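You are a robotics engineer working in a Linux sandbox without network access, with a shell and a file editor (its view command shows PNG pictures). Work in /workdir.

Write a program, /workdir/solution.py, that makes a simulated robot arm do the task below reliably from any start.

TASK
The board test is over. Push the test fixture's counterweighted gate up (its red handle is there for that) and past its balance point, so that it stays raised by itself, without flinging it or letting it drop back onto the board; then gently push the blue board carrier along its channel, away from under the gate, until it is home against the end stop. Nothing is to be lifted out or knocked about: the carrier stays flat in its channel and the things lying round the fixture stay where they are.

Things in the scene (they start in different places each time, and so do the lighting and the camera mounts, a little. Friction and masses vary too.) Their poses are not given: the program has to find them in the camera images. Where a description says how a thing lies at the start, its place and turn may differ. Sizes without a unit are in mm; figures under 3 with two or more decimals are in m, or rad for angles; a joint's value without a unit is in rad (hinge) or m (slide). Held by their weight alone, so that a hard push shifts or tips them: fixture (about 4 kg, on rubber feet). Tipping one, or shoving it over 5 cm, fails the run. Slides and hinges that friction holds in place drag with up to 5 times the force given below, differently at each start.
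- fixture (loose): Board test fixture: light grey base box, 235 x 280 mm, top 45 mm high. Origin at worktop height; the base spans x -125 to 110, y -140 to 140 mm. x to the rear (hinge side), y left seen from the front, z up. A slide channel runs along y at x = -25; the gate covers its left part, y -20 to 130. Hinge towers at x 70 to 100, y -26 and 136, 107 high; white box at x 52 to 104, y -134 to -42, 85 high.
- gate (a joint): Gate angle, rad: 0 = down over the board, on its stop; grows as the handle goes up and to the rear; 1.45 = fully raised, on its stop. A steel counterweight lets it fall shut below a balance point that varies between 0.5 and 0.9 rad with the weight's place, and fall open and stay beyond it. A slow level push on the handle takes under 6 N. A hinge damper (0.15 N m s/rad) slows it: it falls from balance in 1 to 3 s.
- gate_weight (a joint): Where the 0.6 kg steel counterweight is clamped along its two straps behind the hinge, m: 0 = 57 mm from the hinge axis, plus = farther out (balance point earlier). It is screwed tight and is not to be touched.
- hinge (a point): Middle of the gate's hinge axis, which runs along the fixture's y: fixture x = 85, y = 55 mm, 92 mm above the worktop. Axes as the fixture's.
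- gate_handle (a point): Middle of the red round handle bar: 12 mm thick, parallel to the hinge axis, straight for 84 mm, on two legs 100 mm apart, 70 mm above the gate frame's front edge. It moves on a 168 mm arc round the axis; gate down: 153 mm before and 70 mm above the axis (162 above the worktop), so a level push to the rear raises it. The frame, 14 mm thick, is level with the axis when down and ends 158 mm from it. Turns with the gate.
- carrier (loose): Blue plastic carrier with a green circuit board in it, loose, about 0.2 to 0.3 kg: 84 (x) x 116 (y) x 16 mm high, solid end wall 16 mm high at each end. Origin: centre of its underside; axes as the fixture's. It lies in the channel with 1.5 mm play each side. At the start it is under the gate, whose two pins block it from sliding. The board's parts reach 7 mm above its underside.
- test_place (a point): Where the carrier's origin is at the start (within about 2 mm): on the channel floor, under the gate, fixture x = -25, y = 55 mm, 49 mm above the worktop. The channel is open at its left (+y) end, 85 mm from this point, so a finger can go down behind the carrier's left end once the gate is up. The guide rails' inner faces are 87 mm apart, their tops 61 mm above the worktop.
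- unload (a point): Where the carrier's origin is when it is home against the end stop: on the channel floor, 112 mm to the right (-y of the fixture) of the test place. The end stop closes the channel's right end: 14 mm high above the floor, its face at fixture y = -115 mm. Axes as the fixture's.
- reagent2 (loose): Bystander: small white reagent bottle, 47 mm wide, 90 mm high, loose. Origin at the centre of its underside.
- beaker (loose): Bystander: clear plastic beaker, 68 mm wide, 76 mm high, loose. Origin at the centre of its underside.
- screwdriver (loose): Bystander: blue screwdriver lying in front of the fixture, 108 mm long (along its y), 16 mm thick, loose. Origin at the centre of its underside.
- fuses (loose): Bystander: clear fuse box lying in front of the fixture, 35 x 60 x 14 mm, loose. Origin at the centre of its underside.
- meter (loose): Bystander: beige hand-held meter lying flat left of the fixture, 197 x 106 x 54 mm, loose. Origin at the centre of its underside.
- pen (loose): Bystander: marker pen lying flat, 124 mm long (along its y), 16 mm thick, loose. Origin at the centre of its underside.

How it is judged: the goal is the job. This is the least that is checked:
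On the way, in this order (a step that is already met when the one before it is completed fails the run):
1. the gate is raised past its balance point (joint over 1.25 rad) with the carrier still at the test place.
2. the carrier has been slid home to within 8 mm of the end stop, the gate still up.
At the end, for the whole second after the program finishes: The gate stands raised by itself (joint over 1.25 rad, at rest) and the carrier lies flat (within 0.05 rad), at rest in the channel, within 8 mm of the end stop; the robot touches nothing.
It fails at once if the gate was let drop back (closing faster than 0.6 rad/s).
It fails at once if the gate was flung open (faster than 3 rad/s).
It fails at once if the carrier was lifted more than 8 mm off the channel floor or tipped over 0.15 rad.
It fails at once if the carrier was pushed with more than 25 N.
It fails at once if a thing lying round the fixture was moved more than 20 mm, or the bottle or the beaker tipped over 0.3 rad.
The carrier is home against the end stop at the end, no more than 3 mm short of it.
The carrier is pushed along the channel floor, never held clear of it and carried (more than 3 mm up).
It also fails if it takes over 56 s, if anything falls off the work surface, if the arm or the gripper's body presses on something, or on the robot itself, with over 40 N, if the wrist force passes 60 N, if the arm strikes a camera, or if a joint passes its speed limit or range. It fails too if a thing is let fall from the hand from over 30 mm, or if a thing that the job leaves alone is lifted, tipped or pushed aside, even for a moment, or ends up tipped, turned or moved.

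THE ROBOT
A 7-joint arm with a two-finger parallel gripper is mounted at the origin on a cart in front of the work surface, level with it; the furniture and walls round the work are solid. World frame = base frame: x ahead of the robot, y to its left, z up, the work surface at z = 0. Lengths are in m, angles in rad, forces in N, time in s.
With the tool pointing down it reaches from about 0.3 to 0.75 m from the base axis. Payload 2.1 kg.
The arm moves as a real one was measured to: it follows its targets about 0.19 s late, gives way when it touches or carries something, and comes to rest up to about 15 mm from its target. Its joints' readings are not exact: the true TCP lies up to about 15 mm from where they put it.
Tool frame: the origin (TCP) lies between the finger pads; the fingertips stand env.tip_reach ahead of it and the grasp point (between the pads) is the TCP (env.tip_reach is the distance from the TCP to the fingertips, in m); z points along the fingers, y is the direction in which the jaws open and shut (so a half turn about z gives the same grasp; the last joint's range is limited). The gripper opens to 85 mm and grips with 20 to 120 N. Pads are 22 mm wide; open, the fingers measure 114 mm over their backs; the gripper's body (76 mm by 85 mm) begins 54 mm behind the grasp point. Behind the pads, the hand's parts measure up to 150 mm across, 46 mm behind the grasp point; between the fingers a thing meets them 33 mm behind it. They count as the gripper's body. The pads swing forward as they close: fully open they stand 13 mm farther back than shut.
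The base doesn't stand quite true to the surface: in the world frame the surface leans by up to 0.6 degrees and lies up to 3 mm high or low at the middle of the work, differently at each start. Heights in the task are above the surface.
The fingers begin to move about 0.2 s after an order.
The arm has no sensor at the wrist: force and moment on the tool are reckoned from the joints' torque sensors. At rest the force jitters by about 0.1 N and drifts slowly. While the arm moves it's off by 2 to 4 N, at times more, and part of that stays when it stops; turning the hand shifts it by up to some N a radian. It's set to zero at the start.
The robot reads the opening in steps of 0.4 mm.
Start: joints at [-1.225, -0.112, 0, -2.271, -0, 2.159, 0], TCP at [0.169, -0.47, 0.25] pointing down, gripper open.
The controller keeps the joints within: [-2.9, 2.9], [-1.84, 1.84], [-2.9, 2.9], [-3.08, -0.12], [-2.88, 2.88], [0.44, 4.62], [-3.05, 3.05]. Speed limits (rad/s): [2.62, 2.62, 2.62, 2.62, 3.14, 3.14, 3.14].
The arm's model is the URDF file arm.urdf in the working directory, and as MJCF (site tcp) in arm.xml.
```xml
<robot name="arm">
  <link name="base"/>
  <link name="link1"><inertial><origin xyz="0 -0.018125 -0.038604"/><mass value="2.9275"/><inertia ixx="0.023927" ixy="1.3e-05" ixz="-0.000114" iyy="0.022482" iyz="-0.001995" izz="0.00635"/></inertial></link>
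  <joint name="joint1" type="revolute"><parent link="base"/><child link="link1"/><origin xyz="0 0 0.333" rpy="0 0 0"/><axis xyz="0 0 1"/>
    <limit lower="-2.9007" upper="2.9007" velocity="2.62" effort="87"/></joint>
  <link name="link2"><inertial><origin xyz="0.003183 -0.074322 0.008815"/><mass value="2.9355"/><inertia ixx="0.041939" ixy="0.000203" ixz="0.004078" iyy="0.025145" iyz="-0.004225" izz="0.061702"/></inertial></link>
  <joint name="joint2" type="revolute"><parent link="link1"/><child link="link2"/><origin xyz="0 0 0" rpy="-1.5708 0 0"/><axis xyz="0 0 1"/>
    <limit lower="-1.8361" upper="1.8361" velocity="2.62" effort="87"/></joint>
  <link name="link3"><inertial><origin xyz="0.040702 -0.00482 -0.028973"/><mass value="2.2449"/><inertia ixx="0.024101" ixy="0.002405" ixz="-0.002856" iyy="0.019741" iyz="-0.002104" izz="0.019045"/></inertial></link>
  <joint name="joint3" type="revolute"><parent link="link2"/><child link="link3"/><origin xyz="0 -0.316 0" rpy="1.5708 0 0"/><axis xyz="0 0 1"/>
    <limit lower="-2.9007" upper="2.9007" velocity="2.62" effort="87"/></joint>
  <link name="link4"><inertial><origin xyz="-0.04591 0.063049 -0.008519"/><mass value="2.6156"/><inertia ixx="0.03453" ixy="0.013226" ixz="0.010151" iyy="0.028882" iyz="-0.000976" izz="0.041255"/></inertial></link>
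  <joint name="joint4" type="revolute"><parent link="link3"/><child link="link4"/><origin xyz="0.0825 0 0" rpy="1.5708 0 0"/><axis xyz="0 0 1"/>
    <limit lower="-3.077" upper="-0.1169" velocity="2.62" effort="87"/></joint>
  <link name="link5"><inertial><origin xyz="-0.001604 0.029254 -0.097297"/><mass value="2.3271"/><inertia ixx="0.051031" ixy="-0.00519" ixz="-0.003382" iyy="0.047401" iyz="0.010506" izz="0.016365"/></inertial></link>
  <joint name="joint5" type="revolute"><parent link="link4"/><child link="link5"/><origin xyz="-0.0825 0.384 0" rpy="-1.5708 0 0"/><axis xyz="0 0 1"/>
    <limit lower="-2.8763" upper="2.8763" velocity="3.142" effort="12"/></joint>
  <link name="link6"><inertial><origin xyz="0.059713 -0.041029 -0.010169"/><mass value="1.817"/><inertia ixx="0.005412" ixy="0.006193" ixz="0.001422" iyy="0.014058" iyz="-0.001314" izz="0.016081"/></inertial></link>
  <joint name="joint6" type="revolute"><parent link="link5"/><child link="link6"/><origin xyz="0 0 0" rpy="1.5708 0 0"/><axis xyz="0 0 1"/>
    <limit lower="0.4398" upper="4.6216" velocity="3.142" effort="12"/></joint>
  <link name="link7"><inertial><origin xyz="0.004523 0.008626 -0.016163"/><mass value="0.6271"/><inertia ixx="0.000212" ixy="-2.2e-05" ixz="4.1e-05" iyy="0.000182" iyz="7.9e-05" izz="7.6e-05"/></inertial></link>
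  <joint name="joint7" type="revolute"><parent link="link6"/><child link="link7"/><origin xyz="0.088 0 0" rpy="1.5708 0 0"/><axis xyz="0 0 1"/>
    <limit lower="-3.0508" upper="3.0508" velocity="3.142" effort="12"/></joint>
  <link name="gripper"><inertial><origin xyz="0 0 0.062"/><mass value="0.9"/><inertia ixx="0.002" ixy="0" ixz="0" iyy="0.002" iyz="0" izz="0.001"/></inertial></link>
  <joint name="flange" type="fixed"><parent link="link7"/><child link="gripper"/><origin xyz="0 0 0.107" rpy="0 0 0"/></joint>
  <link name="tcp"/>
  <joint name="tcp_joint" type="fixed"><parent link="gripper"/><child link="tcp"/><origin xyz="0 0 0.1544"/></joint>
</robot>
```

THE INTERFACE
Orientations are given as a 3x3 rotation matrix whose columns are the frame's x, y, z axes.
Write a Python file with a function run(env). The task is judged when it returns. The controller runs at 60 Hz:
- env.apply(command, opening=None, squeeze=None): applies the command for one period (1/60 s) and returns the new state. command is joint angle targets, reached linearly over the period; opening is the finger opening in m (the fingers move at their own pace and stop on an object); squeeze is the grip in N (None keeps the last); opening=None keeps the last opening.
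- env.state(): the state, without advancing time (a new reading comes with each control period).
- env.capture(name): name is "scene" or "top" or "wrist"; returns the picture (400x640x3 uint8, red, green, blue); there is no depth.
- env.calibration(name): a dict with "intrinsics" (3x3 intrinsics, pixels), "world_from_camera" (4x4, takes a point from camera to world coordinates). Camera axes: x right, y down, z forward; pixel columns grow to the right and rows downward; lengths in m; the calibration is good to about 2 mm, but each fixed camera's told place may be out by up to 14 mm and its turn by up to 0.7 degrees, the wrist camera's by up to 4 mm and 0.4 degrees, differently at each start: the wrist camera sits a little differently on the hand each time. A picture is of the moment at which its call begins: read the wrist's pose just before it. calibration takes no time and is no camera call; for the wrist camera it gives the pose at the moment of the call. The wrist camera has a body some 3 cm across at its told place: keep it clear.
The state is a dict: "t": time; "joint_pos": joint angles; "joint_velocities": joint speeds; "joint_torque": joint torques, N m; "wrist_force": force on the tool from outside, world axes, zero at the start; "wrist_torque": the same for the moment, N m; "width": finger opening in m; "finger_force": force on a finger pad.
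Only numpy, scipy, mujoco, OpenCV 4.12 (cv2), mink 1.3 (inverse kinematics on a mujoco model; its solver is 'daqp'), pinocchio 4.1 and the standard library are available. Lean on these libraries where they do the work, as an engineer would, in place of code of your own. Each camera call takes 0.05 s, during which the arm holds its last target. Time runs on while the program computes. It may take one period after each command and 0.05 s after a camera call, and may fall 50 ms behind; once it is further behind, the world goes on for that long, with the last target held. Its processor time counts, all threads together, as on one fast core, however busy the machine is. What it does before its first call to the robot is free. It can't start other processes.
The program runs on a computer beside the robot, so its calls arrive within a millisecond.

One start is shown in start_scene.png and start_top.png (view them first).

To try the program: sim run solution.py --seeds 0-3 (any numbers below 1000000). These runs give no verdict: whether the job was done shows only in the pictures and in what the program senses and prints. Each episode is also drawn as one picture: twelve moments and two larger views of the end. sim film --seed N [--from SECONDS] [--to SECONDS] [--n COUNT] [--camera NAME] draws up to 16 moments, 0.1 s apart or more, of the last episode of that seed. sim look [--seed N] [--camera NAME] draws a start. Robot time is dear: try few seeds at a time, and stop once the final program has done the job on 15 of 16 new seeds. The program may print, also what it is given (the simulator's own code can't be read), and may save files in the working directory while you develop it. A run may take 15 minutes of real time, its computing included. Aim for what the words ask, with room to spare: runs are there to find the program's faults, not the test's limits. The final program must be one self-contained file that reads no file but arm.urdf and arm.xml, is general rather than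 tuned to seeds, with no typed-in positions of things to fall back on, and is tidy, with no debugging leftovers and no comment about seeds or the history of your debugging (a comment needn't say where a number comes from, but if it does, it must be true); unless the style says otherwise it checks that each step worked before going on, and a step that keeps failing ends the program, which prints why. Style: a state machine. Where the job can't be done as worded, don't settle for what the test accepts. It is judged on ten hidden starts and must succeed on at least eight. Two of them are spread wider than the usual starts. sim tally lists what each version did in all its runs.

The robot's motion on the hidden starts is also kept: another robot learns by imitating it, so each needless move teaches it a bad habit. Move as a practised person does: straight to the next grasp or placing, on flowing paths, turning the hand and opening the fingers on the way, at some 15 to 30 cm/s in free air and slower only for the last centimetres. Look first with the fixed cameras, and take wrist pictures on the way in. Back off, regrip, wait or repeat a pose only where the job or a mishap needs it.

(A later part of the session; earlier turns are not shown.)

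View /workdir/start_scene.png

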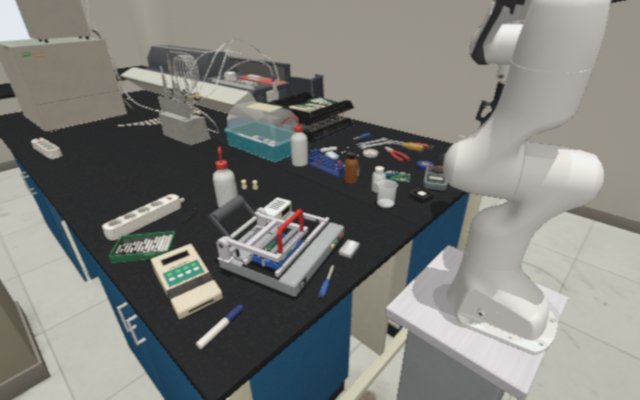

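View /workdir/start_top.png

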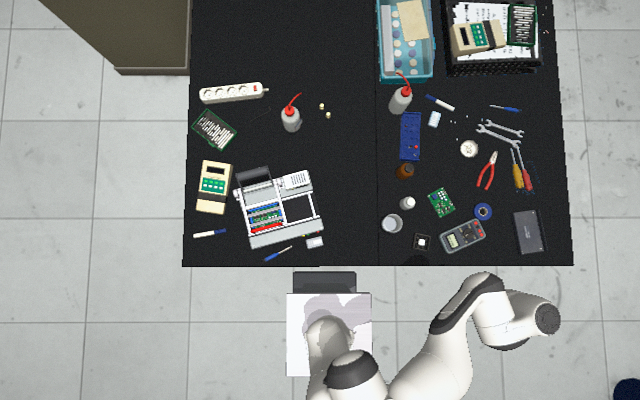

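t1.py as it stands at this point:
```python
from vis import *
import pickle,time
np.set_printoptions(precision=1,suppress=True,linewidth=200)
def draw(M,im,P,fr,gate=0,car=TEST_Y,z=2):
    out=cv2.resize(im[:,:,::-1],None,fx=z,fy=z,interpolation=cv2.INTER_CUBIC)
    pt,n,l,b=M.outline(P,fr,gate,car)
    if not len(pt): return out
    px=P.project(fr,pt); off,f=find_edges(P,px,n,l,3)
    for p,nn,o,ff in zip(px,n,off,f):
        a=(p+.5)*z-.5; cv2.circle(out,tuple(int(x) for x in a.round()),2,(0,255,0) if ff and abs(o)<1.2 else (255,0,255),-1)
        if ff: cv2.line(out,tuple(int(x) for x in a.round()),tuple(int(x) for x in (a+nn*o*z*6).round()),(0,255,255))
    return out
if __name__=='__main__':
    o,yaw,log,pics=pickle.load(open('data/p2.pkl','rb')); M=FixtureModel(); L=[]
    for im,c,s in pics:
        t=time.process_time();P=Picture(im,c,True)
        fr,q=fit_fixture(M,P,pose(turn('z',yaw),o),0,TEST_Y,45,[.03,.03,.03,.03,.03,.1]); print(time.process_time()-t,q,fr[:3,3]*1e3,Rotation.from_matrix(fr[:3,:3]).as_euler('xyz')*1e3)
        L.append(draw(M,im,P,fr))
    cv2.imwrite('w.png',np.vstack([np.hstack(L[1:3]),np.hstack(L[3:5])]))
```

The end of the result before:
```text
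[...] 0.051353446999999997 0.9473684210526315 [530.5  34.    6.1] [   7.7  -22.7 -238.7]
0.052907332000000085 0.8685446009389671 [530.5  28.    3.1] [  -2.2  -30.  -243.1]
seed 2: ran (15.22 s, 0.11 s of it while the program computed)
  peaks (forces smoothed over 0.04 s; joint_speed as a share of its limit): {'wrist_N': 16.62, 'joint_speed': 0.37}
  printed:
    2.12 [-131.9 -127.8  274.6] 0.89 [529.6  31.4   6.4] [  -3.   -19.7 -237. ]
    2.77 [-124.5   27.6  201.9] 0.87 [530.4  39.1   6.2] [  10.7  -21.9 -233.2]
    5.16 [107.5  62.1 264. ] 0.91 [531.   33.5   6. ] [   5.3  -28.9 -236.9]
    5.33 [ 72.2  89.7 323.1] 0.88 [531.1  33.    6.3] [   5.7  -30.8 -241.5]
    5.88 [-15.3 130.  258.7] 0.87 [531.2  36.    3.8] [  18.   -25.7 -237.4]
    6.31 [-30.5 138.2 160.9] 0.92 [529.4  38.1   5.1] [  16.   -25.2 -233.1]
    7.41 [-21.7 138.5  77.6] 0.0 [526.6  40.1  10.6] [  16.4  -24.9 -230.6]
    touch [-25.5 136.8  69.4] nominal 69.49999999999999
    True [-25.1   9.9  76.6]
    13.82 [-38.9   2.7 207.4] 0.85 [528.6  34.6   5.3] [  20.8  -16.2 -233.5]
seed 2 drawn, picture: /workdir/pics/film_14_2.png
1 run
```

View /workdir/pics/film_14_2.png

```bash
cd /workdir; cat > t4.py <<'E'
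from t1 import *
import sys
log,pics=pickle.load(open(sys.argv[1],'rb'));M=FixtureModel();L=[]
for l in log[::6]: print('%.2f'%l[0],l[1]*1e3,(l[1]-l[2][:3])*1e3,l[3],l[5]*1e3)
for p in pics[2:]:
    if p[0]=='wrist': L.append(draw(M,p[1],Picture(p[1],p[2],True),*p[4:],z=1))
    else: L.append(p[1][:,:,::-1].copy())
    cv2.putText(L[-1],'%.2f'%p[3],(5,20),0,.7,(0,255,255),2)
while len(L)%3: L.append(L[0]*0)
cv2.imwrite('w.png',np.vstack([np.hstack(L[i:i+3]) for i in range(0,len(L),3)]))
E
python t4.py data/r0.pkl
```

View /workdir/w.png

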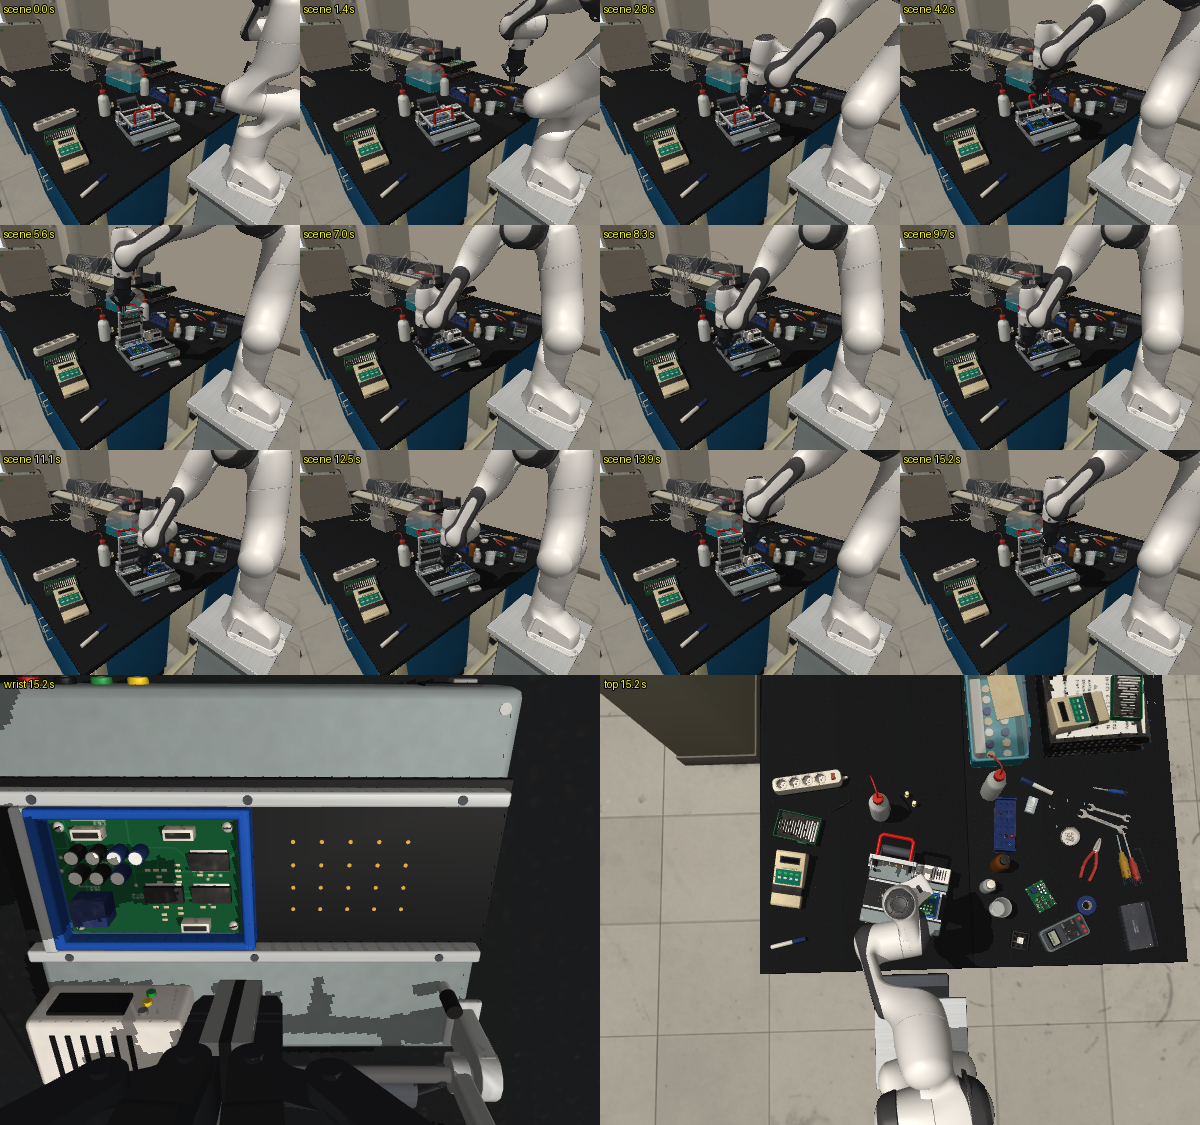

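```text
0.23 [-232.4 -580.6  248.5] [-0. -0.  0.] [-0.  -0.1 -0. ] [-0.1 -0.   0.  -0.   0.4  0.  -0.3]
0.33 [-232.4 -580.5  248.5] [-0.7 -1.6 -0.2] [-0.  -0.2 -0.1] [ 2.7 -3.2 -0.  -3.1  0.4  0.1  0. ]
0.42 [-230.1 -577.3  247.6] [-2.5 -8.2 -2.4] [-1.2 -2.4  0.3] [ 13.7 -21.2  -0.4 -18.1   0.4   0.7   2.6]
0.53 [-218.2 -557.4  246.2] [ 0.7 -9.1 -6.5] [-1.4 -4.  -0.6] [ 10.4 -39.   -0.6 -27.6   0.4   0.9   8.8]
0.62 [-199.7 -520.1  249.7] [ 9.2  2.5 -6.4] [ 1.7 -0.8 -1. ] [-13.1 -28.5  -5.9 -15.2   0.3  -0.4  -2.5]
0.72 [-189.3 -487.   259. ] [10.2  9.5 -0.5] [ 2.8  2.1 -0.5] [-18.3  -1.8 -13.6  -0.6  -0.    0.1 -20. ]
0.82 [-191.3 -467.5  266.6] [-0.5  2.6  3.6] [0.4 0.2 0.7] [  6.1  13.4 -10.4   3.7  -0.5   6.1  -7.6]
0.93 [-188.6 -447.3  267.5] [-6.  -3.8  1.1] [-1.4 -2.5  0.3] [17.2  8.1 -0.9  4.3 -1.3  3.1  8.1]
1.02 [-175.8 -416.7  266.2] [-0.7  0.1 -3.5] [-0.1 -1.3 -0.1] [ 2.1 -6.9 -0.3  1.7 -2.4 -2.   9.3]
1.12 [-163.6 -385.3  268.4] [ 4.5  4.5 -4.2] [ 1.5  0.1 -0.2] [-10.5 -14.4  -3.8  -2.6  -4.1  -4.4  -6.8]
1.23 [-159.7 -360.5  273.9] [ 2.   2.2 -1.5] [1.  0.5 0.4] [-0.8 -7.7 -4.6 -3.3 -6.4  0.5  1.9]
1.32 [-157.5 -337.   278.7] [-1.6 -1.6  0.8] [-0.7 -1.2  0.2] [12.5  4.3 -4.5  1.4 -7.9  1.8 11.8]
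1.43 [-152.5 -307.8  280.4] [-2.   0.2  0.6] [ 0.3 -1.1  0.2] [ 7.2  9.8 -4.4  6.3 -5.4  0.5  7. ]
1.52 [-147.  -276.9  280.8] [-1.2  3.6 -0.4] [ 0.3  0.2 -0.7] [-3.4  7.3 -4.4  6.1 -3.2  1.8 -1.7]
1.62 [-142.8 -250.8  282.1] [-1.3  2.1 -0. ] [ 0.4  0.2 -0.4] [-0.4  3.7 -4.3  1.8 -2.3  5.1 -0.2]
1.73 [-138.3 -226.4  283.5] [-0.6 -1.3  1.3] [ 0.1 -0.6 -0.3] [ 6.8  3.9 -2.8 -0.2 -2.4  2.4  6. ]
1.82 [-135.5 -198.2  282.7] [-1.  -0.9  1.3] [ 0.4 -1.   0.4] [ 4.4  6.7 -1.3  1.9 -2.1  2.2  5.1]
1.93 [-133.3 -168.2  280.4] [-1.6  1.4  0.7] [0.4 0.1 0.3] [-2.4  9.1 -1.3  5.  -0.8  1.3 -0.5]
2.02 [-131.9 -140.6  277.1] [-2.5  1.2  0.5] [ 0.5  0.  -0. ] [-2.6 11.7 -1.3  7.4 -0.7  1.6 -0.8]
2.17 [-128.9  -93.9  265.3] [-2.   6.7 -4. ] [0.2 0.1 0.2] [ 2.1 11.5 -0.1 10.8 -1.3  2.7  3.5]
2.27 [-127.   -68.7  258.8] [-1.3  5.  -3.3] [-0.1 -0.7 -0.1] [ 2.6  6.1  1.2  6.3 -2.9  3.5  5.8]
2.38 [-125.4  -42.   251.2] [-0.6  5.4 -1.4] [0.4 0.3 0.7] [-5.   3.2  1.5  3.   0.3 -0.6  0.5]
2.48 [-127.   -19.8  240.2] [-3.1  2.6 -0.4] [-0.7  0.3 -0.8] [-6.1 11.3  1.5  8.1  1.3  2.8 -2. ]
2.58 [-127.1    0.2  226.9] [-4.3  0.1  0.7] [-0.4  0.3  0.6] [-3.7 20.4  1.5 15.2  0.4  0.3  1.9]
2.67 [-125.6   19.5  211. ] [-4.6  0.6  0.6] [-0.3  0.3  0.8] [-6.3 18.1  1.4 14.7  0.3 -1.  -0.3]
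2.83 [-118.6   34.2  184.6] [-2.5 -4.6 -2.1] [-0.6  1.2 -0.3] [-3.6  7.5  1.4 14.1  1.3 -8.5 -1.7]
2.92 [-110.2   42.   173.2] [ 0.3 -4.9  0.4] [-0.9 -0.  -1.3] [-0.9  7.2  3.6  7.3  0.3 -4.8  2.9]
3.02 [-100.2   49.5  164.7] [ 3.  -2.2  2.8] [-0.1  0.5  0. ] [-3.5  4.5  6.7 -0.8  7.  -3.9 -6.6]
3.12 [-92.2  50.7 154.8] [ 2.7 -3.3 -0.3] [-0.4  0.7 -0.4] [ 0.7 -3.7  6.7 -2.7  0.5 -1.9 -3.7]
3.23 [-85.5  50.5 149.2] [ 2.2 -4.3 -3.1] [-14.6  -1.3   9.6] [ 4.1 -9.9  6.  -2.7 -0.2 -2.6 -4.5]
3.33 [-85.4  51.1 148.7] [-2.  -3.9 -4.5] [-9.6 -4.6  4. ] [  1.7  -4.5   4.5   6.9   8.1  -4.2 -10.8]
3.42 [-84.3  51.1 151.3] [-2.8 -3.9 -5.9] [-7.9 -3.3  1.3] [  1.7  -6.8   4.    8.   11.6  -5.1 -13.5]
3.52 [-79.1  52.4 161.4] [ 0.5 -2.6 -1.3] [-4.3 -4.9 -0.9] [ 1.7 -1.8  4.   1.3  4.7 -1.  -3.6]
3.62 [-71.3  55.8 174.3] [5.1 0.8 5.5] [-1.  -1.3  0.2] [ 0.2  4.1  4.  -6.8  5.8 -4.  -2.7]
3.73 [-67.8  56.3 180.2] [4.5 1.3 4.4] [-0.3  0.3 -0.3] [-1.1  1.2  3.3 -7.8  5.8 -2.5 -5.6]
3.83 [-65.7  56.  183.8] [1.3 1.  0.2] [-1.3  0.4 -0.8] [-2.6 -2.3  3.2 -0.3  3.2 -8.1 -5. ]
3.92 [-60.8  55.7 191. ] [-0.5  0.7 -1.5] [-1.5  0.4 -1.9] [-4.  -2.3  3.2  3.1  3.4 -7.4 -7.2]
4.03 [-52.4  54.4 202.2] [-0.8 -0.6 -0.2] [-1.1  1.  -1.5] [-2.6  2.8  3.2  4.4  2.1 -2.9 -4.9]
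4.12 [-42.5  52.5 213.9] [-2.1 -2.5  0.7] [-1.2  0.7 -0.1] [-0.4 10.3  3.2  9.9  1.1 -1.1 -1.8]
4.22 [-29.9  51.8 224.7] [-3.2 -3.2  0.7] [-1.6  0.5 -0.7] [-0.3 14.1  3.2 14.5  1.4 -2.2 -1.5]
4.33 [-13.6  51.5 235.3] [-2.8 -3.5  1.2] [-1.6 -0.6  0.1] [ 0.5 13.5  3.2 12.4  1.7  0.2 -0.5]
4.42 [  5.1  51.4 244.4] [-1.  -3.6  2.1] [-0.7 -0.3  0.8] [ 1.7 11.1  3.2  8.6  1.9 -0.9  0.8]
4.53 [ 23.1  52.5 249.8] [-0.9 -2.5  1.1] [-0.7 -0.1  0.8] [ 0.2  8.4  3.2  8.7  1.3 -4.3  0.4]
4.62 [ 40.4  53.7 252.4] [-1.9 -1.3 -0.7] [-1.   0.1  0.1] [-2.5  6.5  3.2 10.6  1.1 -5.7 -0.9]
4.72 [ 58.9  53.7 253.8] [-2.3 -1.3 -1.5] [0.1 0.6 0.2] [-2.3  5.3  2.9 10.9  0.5 -5.  -0.2]
4.83 [ 78.1  52.8 253.3] [-1.8 -2.2 -2. ] [0.1 0.5 0.3] [ 0.1  2.2  2.5  7.  -1.6 -0.2  3. ]
4.92 [ 97.8  52.6 250.2] [ 2.3 -2.7 -6.6] [ 0.3 -0.1  0.2] [  3.1 -13.1   2.2  -1.7  -0.2  -7.3   4.5]
5.03 [109.5  54.8 249.7] [  8.6  -2.5 -17. ] [ 2.   0.3 -2.8] [  7.  -43.6   1.3 -19.    0.2 -15.    7.5]
5.22 [ 86.   82.5 307.1] [ 5.5 12.1 10.8] [ 2.7 -0.9 -3.2] [ -6.2 -20.9  -6.7 -55.7  -7.2  33.1   7.8]
5.42 [ 39.2  92.9 315.1] [-5.3  2.4 10.5] [-2.   1.6  3.1] [  1.6  14.9  -8.3 -10.5  -4.9  31.1   9.4]
5.53 [ 27.6  96.9 288.9] [ 0.9 -3.8 -9.9] [ 0.5 -2.9 -2.9] [ 15.7 -16.3  -6.8   0.9  -8.2  -1.3  20.1]
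5.62 [ 13.3 118.4 279.6] [ 2.1  8.5 -7.8] [ 1.1 -0.2 -1.9] [ -2.5 -30.1  -6.6 -19.5  -6.6  -1.7   4.7]
5.72 [ -4.5 133.6 275.3] [-3.2 16.   3.9] [-0.6  3.1  1.5] [-20.7 -13.   -6.6 -27.5  -0.7  18.2 -11.5]
5.83 [-15.3 130.  258.7] [-4.9  6.5  6.1] [-1.6  1.7  3.2] [-9.1 10.4 -5.  -3.9 -3.2 13.5 -2.4]
6.03 [-26.2 124.7 204.2] [-5.3 -6.7 -6.7] [-0.4 -1.  -1.8] [ 8.4  0.1  3.5 15.7 -5.2  7.4 17.8]
6.12 [-24.7 137.  188.2] [-1.2  3.4 -1. ] [0.6 0.5 0.5] [-2.5 -3.   0.7  1.7 -3.1 -5.8  3.1]
6.22 [-29.5 140.  168.4] [-4.7  4.8  0.5] [-0.6  2.1  0.9] [-7.3  2.6 -2.6  1.3 -2.8  6.  -5.1]
6.38 [-24.7 129.9 135.3] [ 0.7 -6.4 -3.6] [-1.  -0.2 -0.9] [ 4.4  3.1  1.9 12.2 -1.7 -6.   4.9]
6.47 [-23.5 129.4 118.9] [ 1.9 -7.4 -3.4] [ 0.2 -1.3 -0.7] [ 7.3  0.4  2.3  8.2 -2.3 -3.5  7.5]
6.58 [-25.7 134.6 106.4] [-0.4 -2.3 -1.8] [ 0.1  0.1 -0.5] [ 1.3  1.1 -0.3  5.7 -0.1 -2.3  0.9]
6.67 [-27.6 138.9  96.5] [-2.5  2.   0.1] [-0.4  1.3 -0.1] [-4.8  3.9 -1.3  4.9 -1.  -1.2 -3.4]
6.78 [-26.7 138.2  88.1] [-1.7  1.2  1.1] [0.2 0.9 0. ] [-3.1  5.3 -0.6  4.7 -2.5 -1.  -1.1]
6.88 [-24.3 136.3  81.1] [ 0.7 -0.7  0.8] [-0.   0.5  0.4] [ 1.6  2.4  0.2  2.  -1.2 -2.6  1.7]
6.97 [-23.7 136.3  76. ] [ 1.3 -0.7 -0.9] [-0.3  0.2 -0.2] [ 2.3 -3.2  0.2 -1.5 -1.  -3.2  2.1]
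7.08 [-23.7 136.9  75. ] [ 1.3 -0.1 -1.1] [-0.4 -0.5 -0.2] [ 1.4 -4.5  0.2 -3.1 -1.7 -2.3  2.7]
7.17 [-22.2 138.1  76.6] [2.8 1.1 0.6] [-0.5  0.9  0.5] [ 1.  -3.5  0.2 -6.1 -1.7 -2.3  2.7]
7.28 [-21.7 138.4  77.6] [3.3 1.4 1.6] [-1.6  0.1  0.4] [ 1.  -2.2  0.2 -6.7 -1.7 -2.3  2.7]
7.42 [-21.8 138.5  77.5] [3.2 1.5 1.5] [-1.6  0.5  0. ] [ 0.9 -2.2  0.2 -6.6 -1.7 -2.3  2.7]
7.53 [-21.9 138.5  77.4] [3.1 1.5 1.6] [-1.6  0.6 -0.1] [ 0.6 -1.8  0.2 -6.3 -1.9 -1.9  2.9]
7.62 [-22.6 138.2  76.9] [2.4 1.2 1.6] [-0.8  0.3  0.3] [ 0.5 -0.7  0.2 -4.9 -2.3 -0.9  3.3]
7.72 [-23.8 137.4  75.9] [1.2 0.4 1.3] [ 0.1 -0.2 -1.2] [ 0.4  1.1  0.2 -2.1 -2.8  0.8  3.2]
7.83 [-24.6 136.9  75. ] [ 0.4 -0.1  1.2] [-0.7  0.9 -0.7] [ 0.2  2.2  0.2 -0.6 -1.8  2.5  2.1]
7.92 [-24.9 136.7  74.1] [ 0.1 -0.3  1.1] [ 0.2  0.1 -0.3] [ 0.1  2.6  0.2 -0.4 -1.6  4.2  1.7]
8.03 [-25.3 136.4  73.2] [-0.3 -0.6  1. ] [ 0.6 -0.1  0.5] [-0.1  2.8  0.2 -0.3 -1.7  5.9  1.7]
8.12 [-25.5 136.3  72.2] [-0.5 -0.7  0.8] [-0.1  0.8  1.2] [-0.2  2.8  0.2 -0.1 -1.1  6.6  1.1]
8.22 [-25.4 136.6  71.4] [-0.4 -0.4  0.8] [-0.2  0.4  0.1] [-0.3  2.4  0.2  0.1 -1.1  4.7  0.9]
8.32 [-25.5 136.6  70.3] [-0.5 -0.4  0.5] [-0.3  0.4 -0.1] [-0.5  2.   0.2  0.3 -1.   4.2  0.8]
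8.43 [-25.5 136.8  69.5] [-0.5 -0.2  0.5] [-0.1 -0.2  1.9] [-0.6  1.9  0.2  0.5 -0.7  3.4  0.4]
8.53 [-25.5 136.8  69.5] [-0.5 -0.2  1.3] [-0.3 -0.7  3.1] [-0.7  3.8  0.2  0.6 -0.7  5.1  0.5]
8.62 [-25.5 136.8  69.5] [-0.5 -0.2  2.1] [-0.8 -0.9  3.3] [-0.9  5.7  0.2  0.9 -0.7  6.7  0.4]
8.72 [-25.5 136.8  69.4] [-0.5 -0.2  2.2] [-1.8 -1.5  5.3] [-0.9  6.   0.2  0.9 -0.1  6.8 -0.2]
8.82 [-25.5 136.8  69.4] [-0.5 -0.2  1.4] [-1.8 -1.8  5.6] [-0.8  4.1  0.2  0.7  0.7  5.2 -1. ]
8.93 [-25.4 136.8  69.7] [-0.4 -0.2 -0.7] [-1.1 -1.4  2.8] [-0.4 -1.2  0.2  0.1  3.1 -0.1 -3.1]
9.03 [-24.7 137.2  71.1] [ 0.3  0.2 -2.5] [ 0.3  0.1 -0.5] [ 0.2 -6.5  0.2 -0.8  6.1 -7.  -5.9]
9.12 [-23.1 138.2  75. ] [ 1.9  1.2 -0.5] [-0.3  0.4 -0.2] [  0.5  -4.1   0.2  -1.1   7.8 -11.1  -7.5]
9.22 [-22.6 138.4  77. ] [2.4 1.4 1.1] [-0.1 -0.7  0.2] [ 0.5 -0.8  0.2 -1.2  8.2 -9.7 -7.8]
9.32 [-23.6 137.7  75.9] [ 1.4  0.7 -0. ] [-0.  -0.1 -0.2] [ 0.5 -1.8  0.2 -0.1  8.2 -8.2 -7.8]
9.43 [-24.1 137.4  75.2] [ 0.9  1.2 -0.7] [-0.7  0.5  0.2] [-0.7 -3.5  0.2 -0.9  8.3 -7.4 -9.1]
9.53 [-24.1 136.3  74.8] [ 0.9  3.8 -1.1] [-0.7  0.4  0.5] [ -5.1  -7.6   0.2  -7.    9.   -3.9 -15.4]
9.62 [-23.8 127.8  73.1] [ 1.2  2.1 -2.8] [-0.3  2.4  0.5] [ -3.  -12.1   0.2 -10.9   9.9   2.5 -16.5]
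9.72 [-21.8 115.   73.5] [ 3.2 -2.7 -2.4] [-0.   1.2 -0.7] [ 6.5 -9.5  0.3 -7.5  6.1  0.4 -4.8]
9.82 [-22.  105.6  75. ] [ 3.  -4.1 -0.9] [-0.   0.1 -0.7] [ 8.6 -3.7  0.3 -3.4  5.7  1.1 -2.9]
9.93 [-24.1 101.9  76.5] [0.9 0.2 0.6] [ 0.1  0.4 -1.7] [-0.3 -0.5  0.3 -3.1  5.2  2.9 -8.2]
10.03 [-25.4  97.   76.5] [-0.4  3.3  0.6] [0.3 2.5 0.6] [-6.3 -0.9  0.3 -3.4  1.7  1.8 -9.2]
10.12 [-24.   87.1  76.4] [1.  1.5 0.5] [0.2 2.3 0.7] [-1.9 -1.6  0.3 -3.8  2.   0.4 -5.9]
10.22 [-23.   75.9  76.4] [ 2.  -1.8  0.5] [0.4 1.4 1.4] [ 4.1 -0.8  0.3 -3.   2.3  1.7 -1.6]
10.32 [-23.7  68.5  76.5] [ 1.3 -1.2  0.6] [0.8 1.5 1.1] [ 2.8  0.2  0.3 -1.3  1.3  0.2 -1.3]
10.43 [-25.   63.1  76.5] [-0.   1.4  0.6] [-0.   1.9  1.7] [-2.9  0.7  0.3 -0.9  0.6  0.4 -4.5]
10.53 [-25.3  55.6  76.6] [-0.3  1.7  0.6] [-0.6  2.1  1.2] [-3.6  0.9  0.3 -0.8 -0.1  0.9 -4.3]
10.62 [-24.4  46.   76.6] [ 0.6 -0.7  0.6] [0.4 2.1 1.5] [ 1.2  1.3  0.3  0.   0.   0.3 -0.5]
10.72 [-24.3  38.3  76.5] [ 0.7 -2.   0.6] [0.7 2.1 2. ] [3.7 1.9 0.3 0.9 0.7 0.3 1.2]
10.82 [-25.   34.7  76.6] [ 0.  -0.3  0.6] [0.2 1.3 2.2] [ 0.2  2.   0.3  0.8  0.6  0.6 -0.9]
10.93 [-25.4  32.2  76.6] [-0.4  1.6  0.7] [0.6 1.9 1.7] [-3.5  1.7  0.3  0.2  0.4  0.7 -2.7]
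11.03 [-25.2  28.4  76.5] [-0.2  0.9  0.6] [0.2 1.7 3.6] [-2.3  1.4  0.3 -0.2  0.7  1.5 -1.7]
11.12 [-25.   24.9  76.5] [ 0.  -0.4  0.6] [0.3 2.7 4.1] [ 0.2  1.7  0.3 -0.1  1.7  2.5 -0.1]
11.22 [-25.   24.1  76.5] [0.  0.5 0.6] [0.2 2.5 3.7] [-1.4  1.1  0.3 -0.8  2.6  2.3 -1.6]
11.32 [-25.   24.   76.5] [0.  1.9 0.5] [0.1 2.8 4.5] [-3.9  0.1  0.3 -2.3  2.2  2.4 -3.3]
11.43 [-25.   23.   76.5] [0.  2.3 0.6] [-0.5  2.9  4.7] [-4.7 -0.1  0.3 -2.4  0.5  2.  -2.5]
11.53 [-24.9  20.3  76.5] [0.1 1.2 0.6] [0.5 2.4 3.7] [-2.6  0.5  0.3 -1.4  1.1  1.6 -1.6]
11.62 [-24.8  17.8  76.5] [0.2 0.2 0.6] [-0.2  3.6  3.5] [-0.6  1.   0.3 -0.6  1.2  1.3 -0.6]
11.72 [-24.8  16.6  76.5] [0.2 0.5 0.6] [0.7 2.  4.2] [-1.2  1.   0.3 -0.6  0.6  0.9 -0.4]
11.82 [-24.9  15.8  76.5] [0.1 1.2 0.6] [1.4 3.1 5.2] [-2.5  0.6  0.3 -1.   0.5  0.8 -1.5]
11.93 [-24.8  14.2  76.5] [0.2 1.1 0.6] [0.4 3.1 5.3] [-2.3  0.7  0.3 -1.   0.3  0.9 -1.3]
12.03 [-24.8  12.   76.5] [0.2 0.4 0.6] [0.8 3.  5.2] [-0.9  1.   0.3 -0.5  0.3  0.7 -0.3]
12.12 [-24.7  10.5  76.5] [0.3 0.3 0.6] [-0.   3.9  3.9] [-0.7  1.1  0.2 -0.2  0.1  0.  -0.2]
12.22 [-24.8  10.5  76.5] [0.2 1.9 0.6] [0.5 4.5 3.7] [-3.2  0.4 -0.  -0.8 -0.6 -1.1 -1.5]
12.32 [-24.8  10.3  76.6] [0.2 3.1 0.6] [0.3 6.3 4. ] [-5.1 -0.1 -0.5 -1.7 -1.4 -1.1 -2.8]
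12.43 [-25.   10.   76.6] [-0.   4.3  0.7] [0.  8.  4.5] [-5.7 -0.4 -2.2 -1.9 -2.5 -1.8 -3.3]
12.53 [-25.2   9.9  76.6] [-0.2  4.2  0.6] [-0.   9.5  4. ] [-3.5  0.2 -3.9 -0.3 -4.1 -3.9 -0.6]
12.62 [-25.3  10.2  76.7] [-0.3  1.5 -0.9] [0.7 5.5 3.4] [ 2.4 -2.1 -4.5  2.9 -5.  -9.9  6. ]
12.72 [-26.1  12.1  78.1] [-0.9 -2.7 -6.3] [ 0.4 -0.9 -0.4] [ 10.6 -13.   -4.5   6.8  -3.5 -22.   15. ]
12.82 [-26.6  19.3  88.3] [-0.9  0.  -8.6] [-1.  -0.4 -2.1] [  4.9 -22.1  -4.5  -1.8   1.5 -14.8   3. ]
12.93 [-25.3  25.8 110.3] [ 1.1  5.9 -1.4] [ 0.3  1.9 -0.8] [ -5.3 -10.8  -4.5 -10.9  -3.7   0.9  -4. ]
13.03 [-26.8  19.4 130.4] [0.5 0.6 3.8] [0.2 1.8 0.7] [-1.5  7.2  0.2 -4.  -0.8 12.  -0.3]
13.12 [-29.    9.6 142.3] [-0.6 -7.2  0.9] [-0.4 -1.4  0.6] [8.  9.2 4.8 8.5 2.  1.7 4.2]
13.22 [-30.7   7.6 152.3] [-1.1 -6.9 -3.9] [-0.3 -0.5 -0.8] [ 8.3 -1.5  4.1  9.8  0.7 -7.9  4.7]
13.32 [-31.8   8.6 166.3] [-0.8 -3.3 -4.5] [ 0.3  0.7 -1.3] [ 5.  -6.2  0.8  6.1  1.7 -9.1 -0.8]
13.43 [-32.2   8.  185. ] [ 0.5 -1.2 -0.5] [ 0.1 -0.2 -0.6] [ 2.  -0.9  0.5  0.9  0.5 -2.5 -1.4]
13.53 [-33.8   6.2 202.8] [ 0.2 -0.6  4.8] [-0.1  0.9  0.6] [ 0.9 11.5  0.5  0.1 -0.9  6.4  0.5]
13.62 [-35.4   3.9 213.8] [-0.5 -1.7  9.3] [0.2 0.3 1.1] [ 1.9 24.3  0.5  2.3  0.6 13.4  1.2]
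13.72 [-36.8   3.4 212.3] [-1.8 -2.   6.4] [0.4 0.7 1. ] [ 1.6 20.6  0.5  4.9  1.  11.4  0.9]
```

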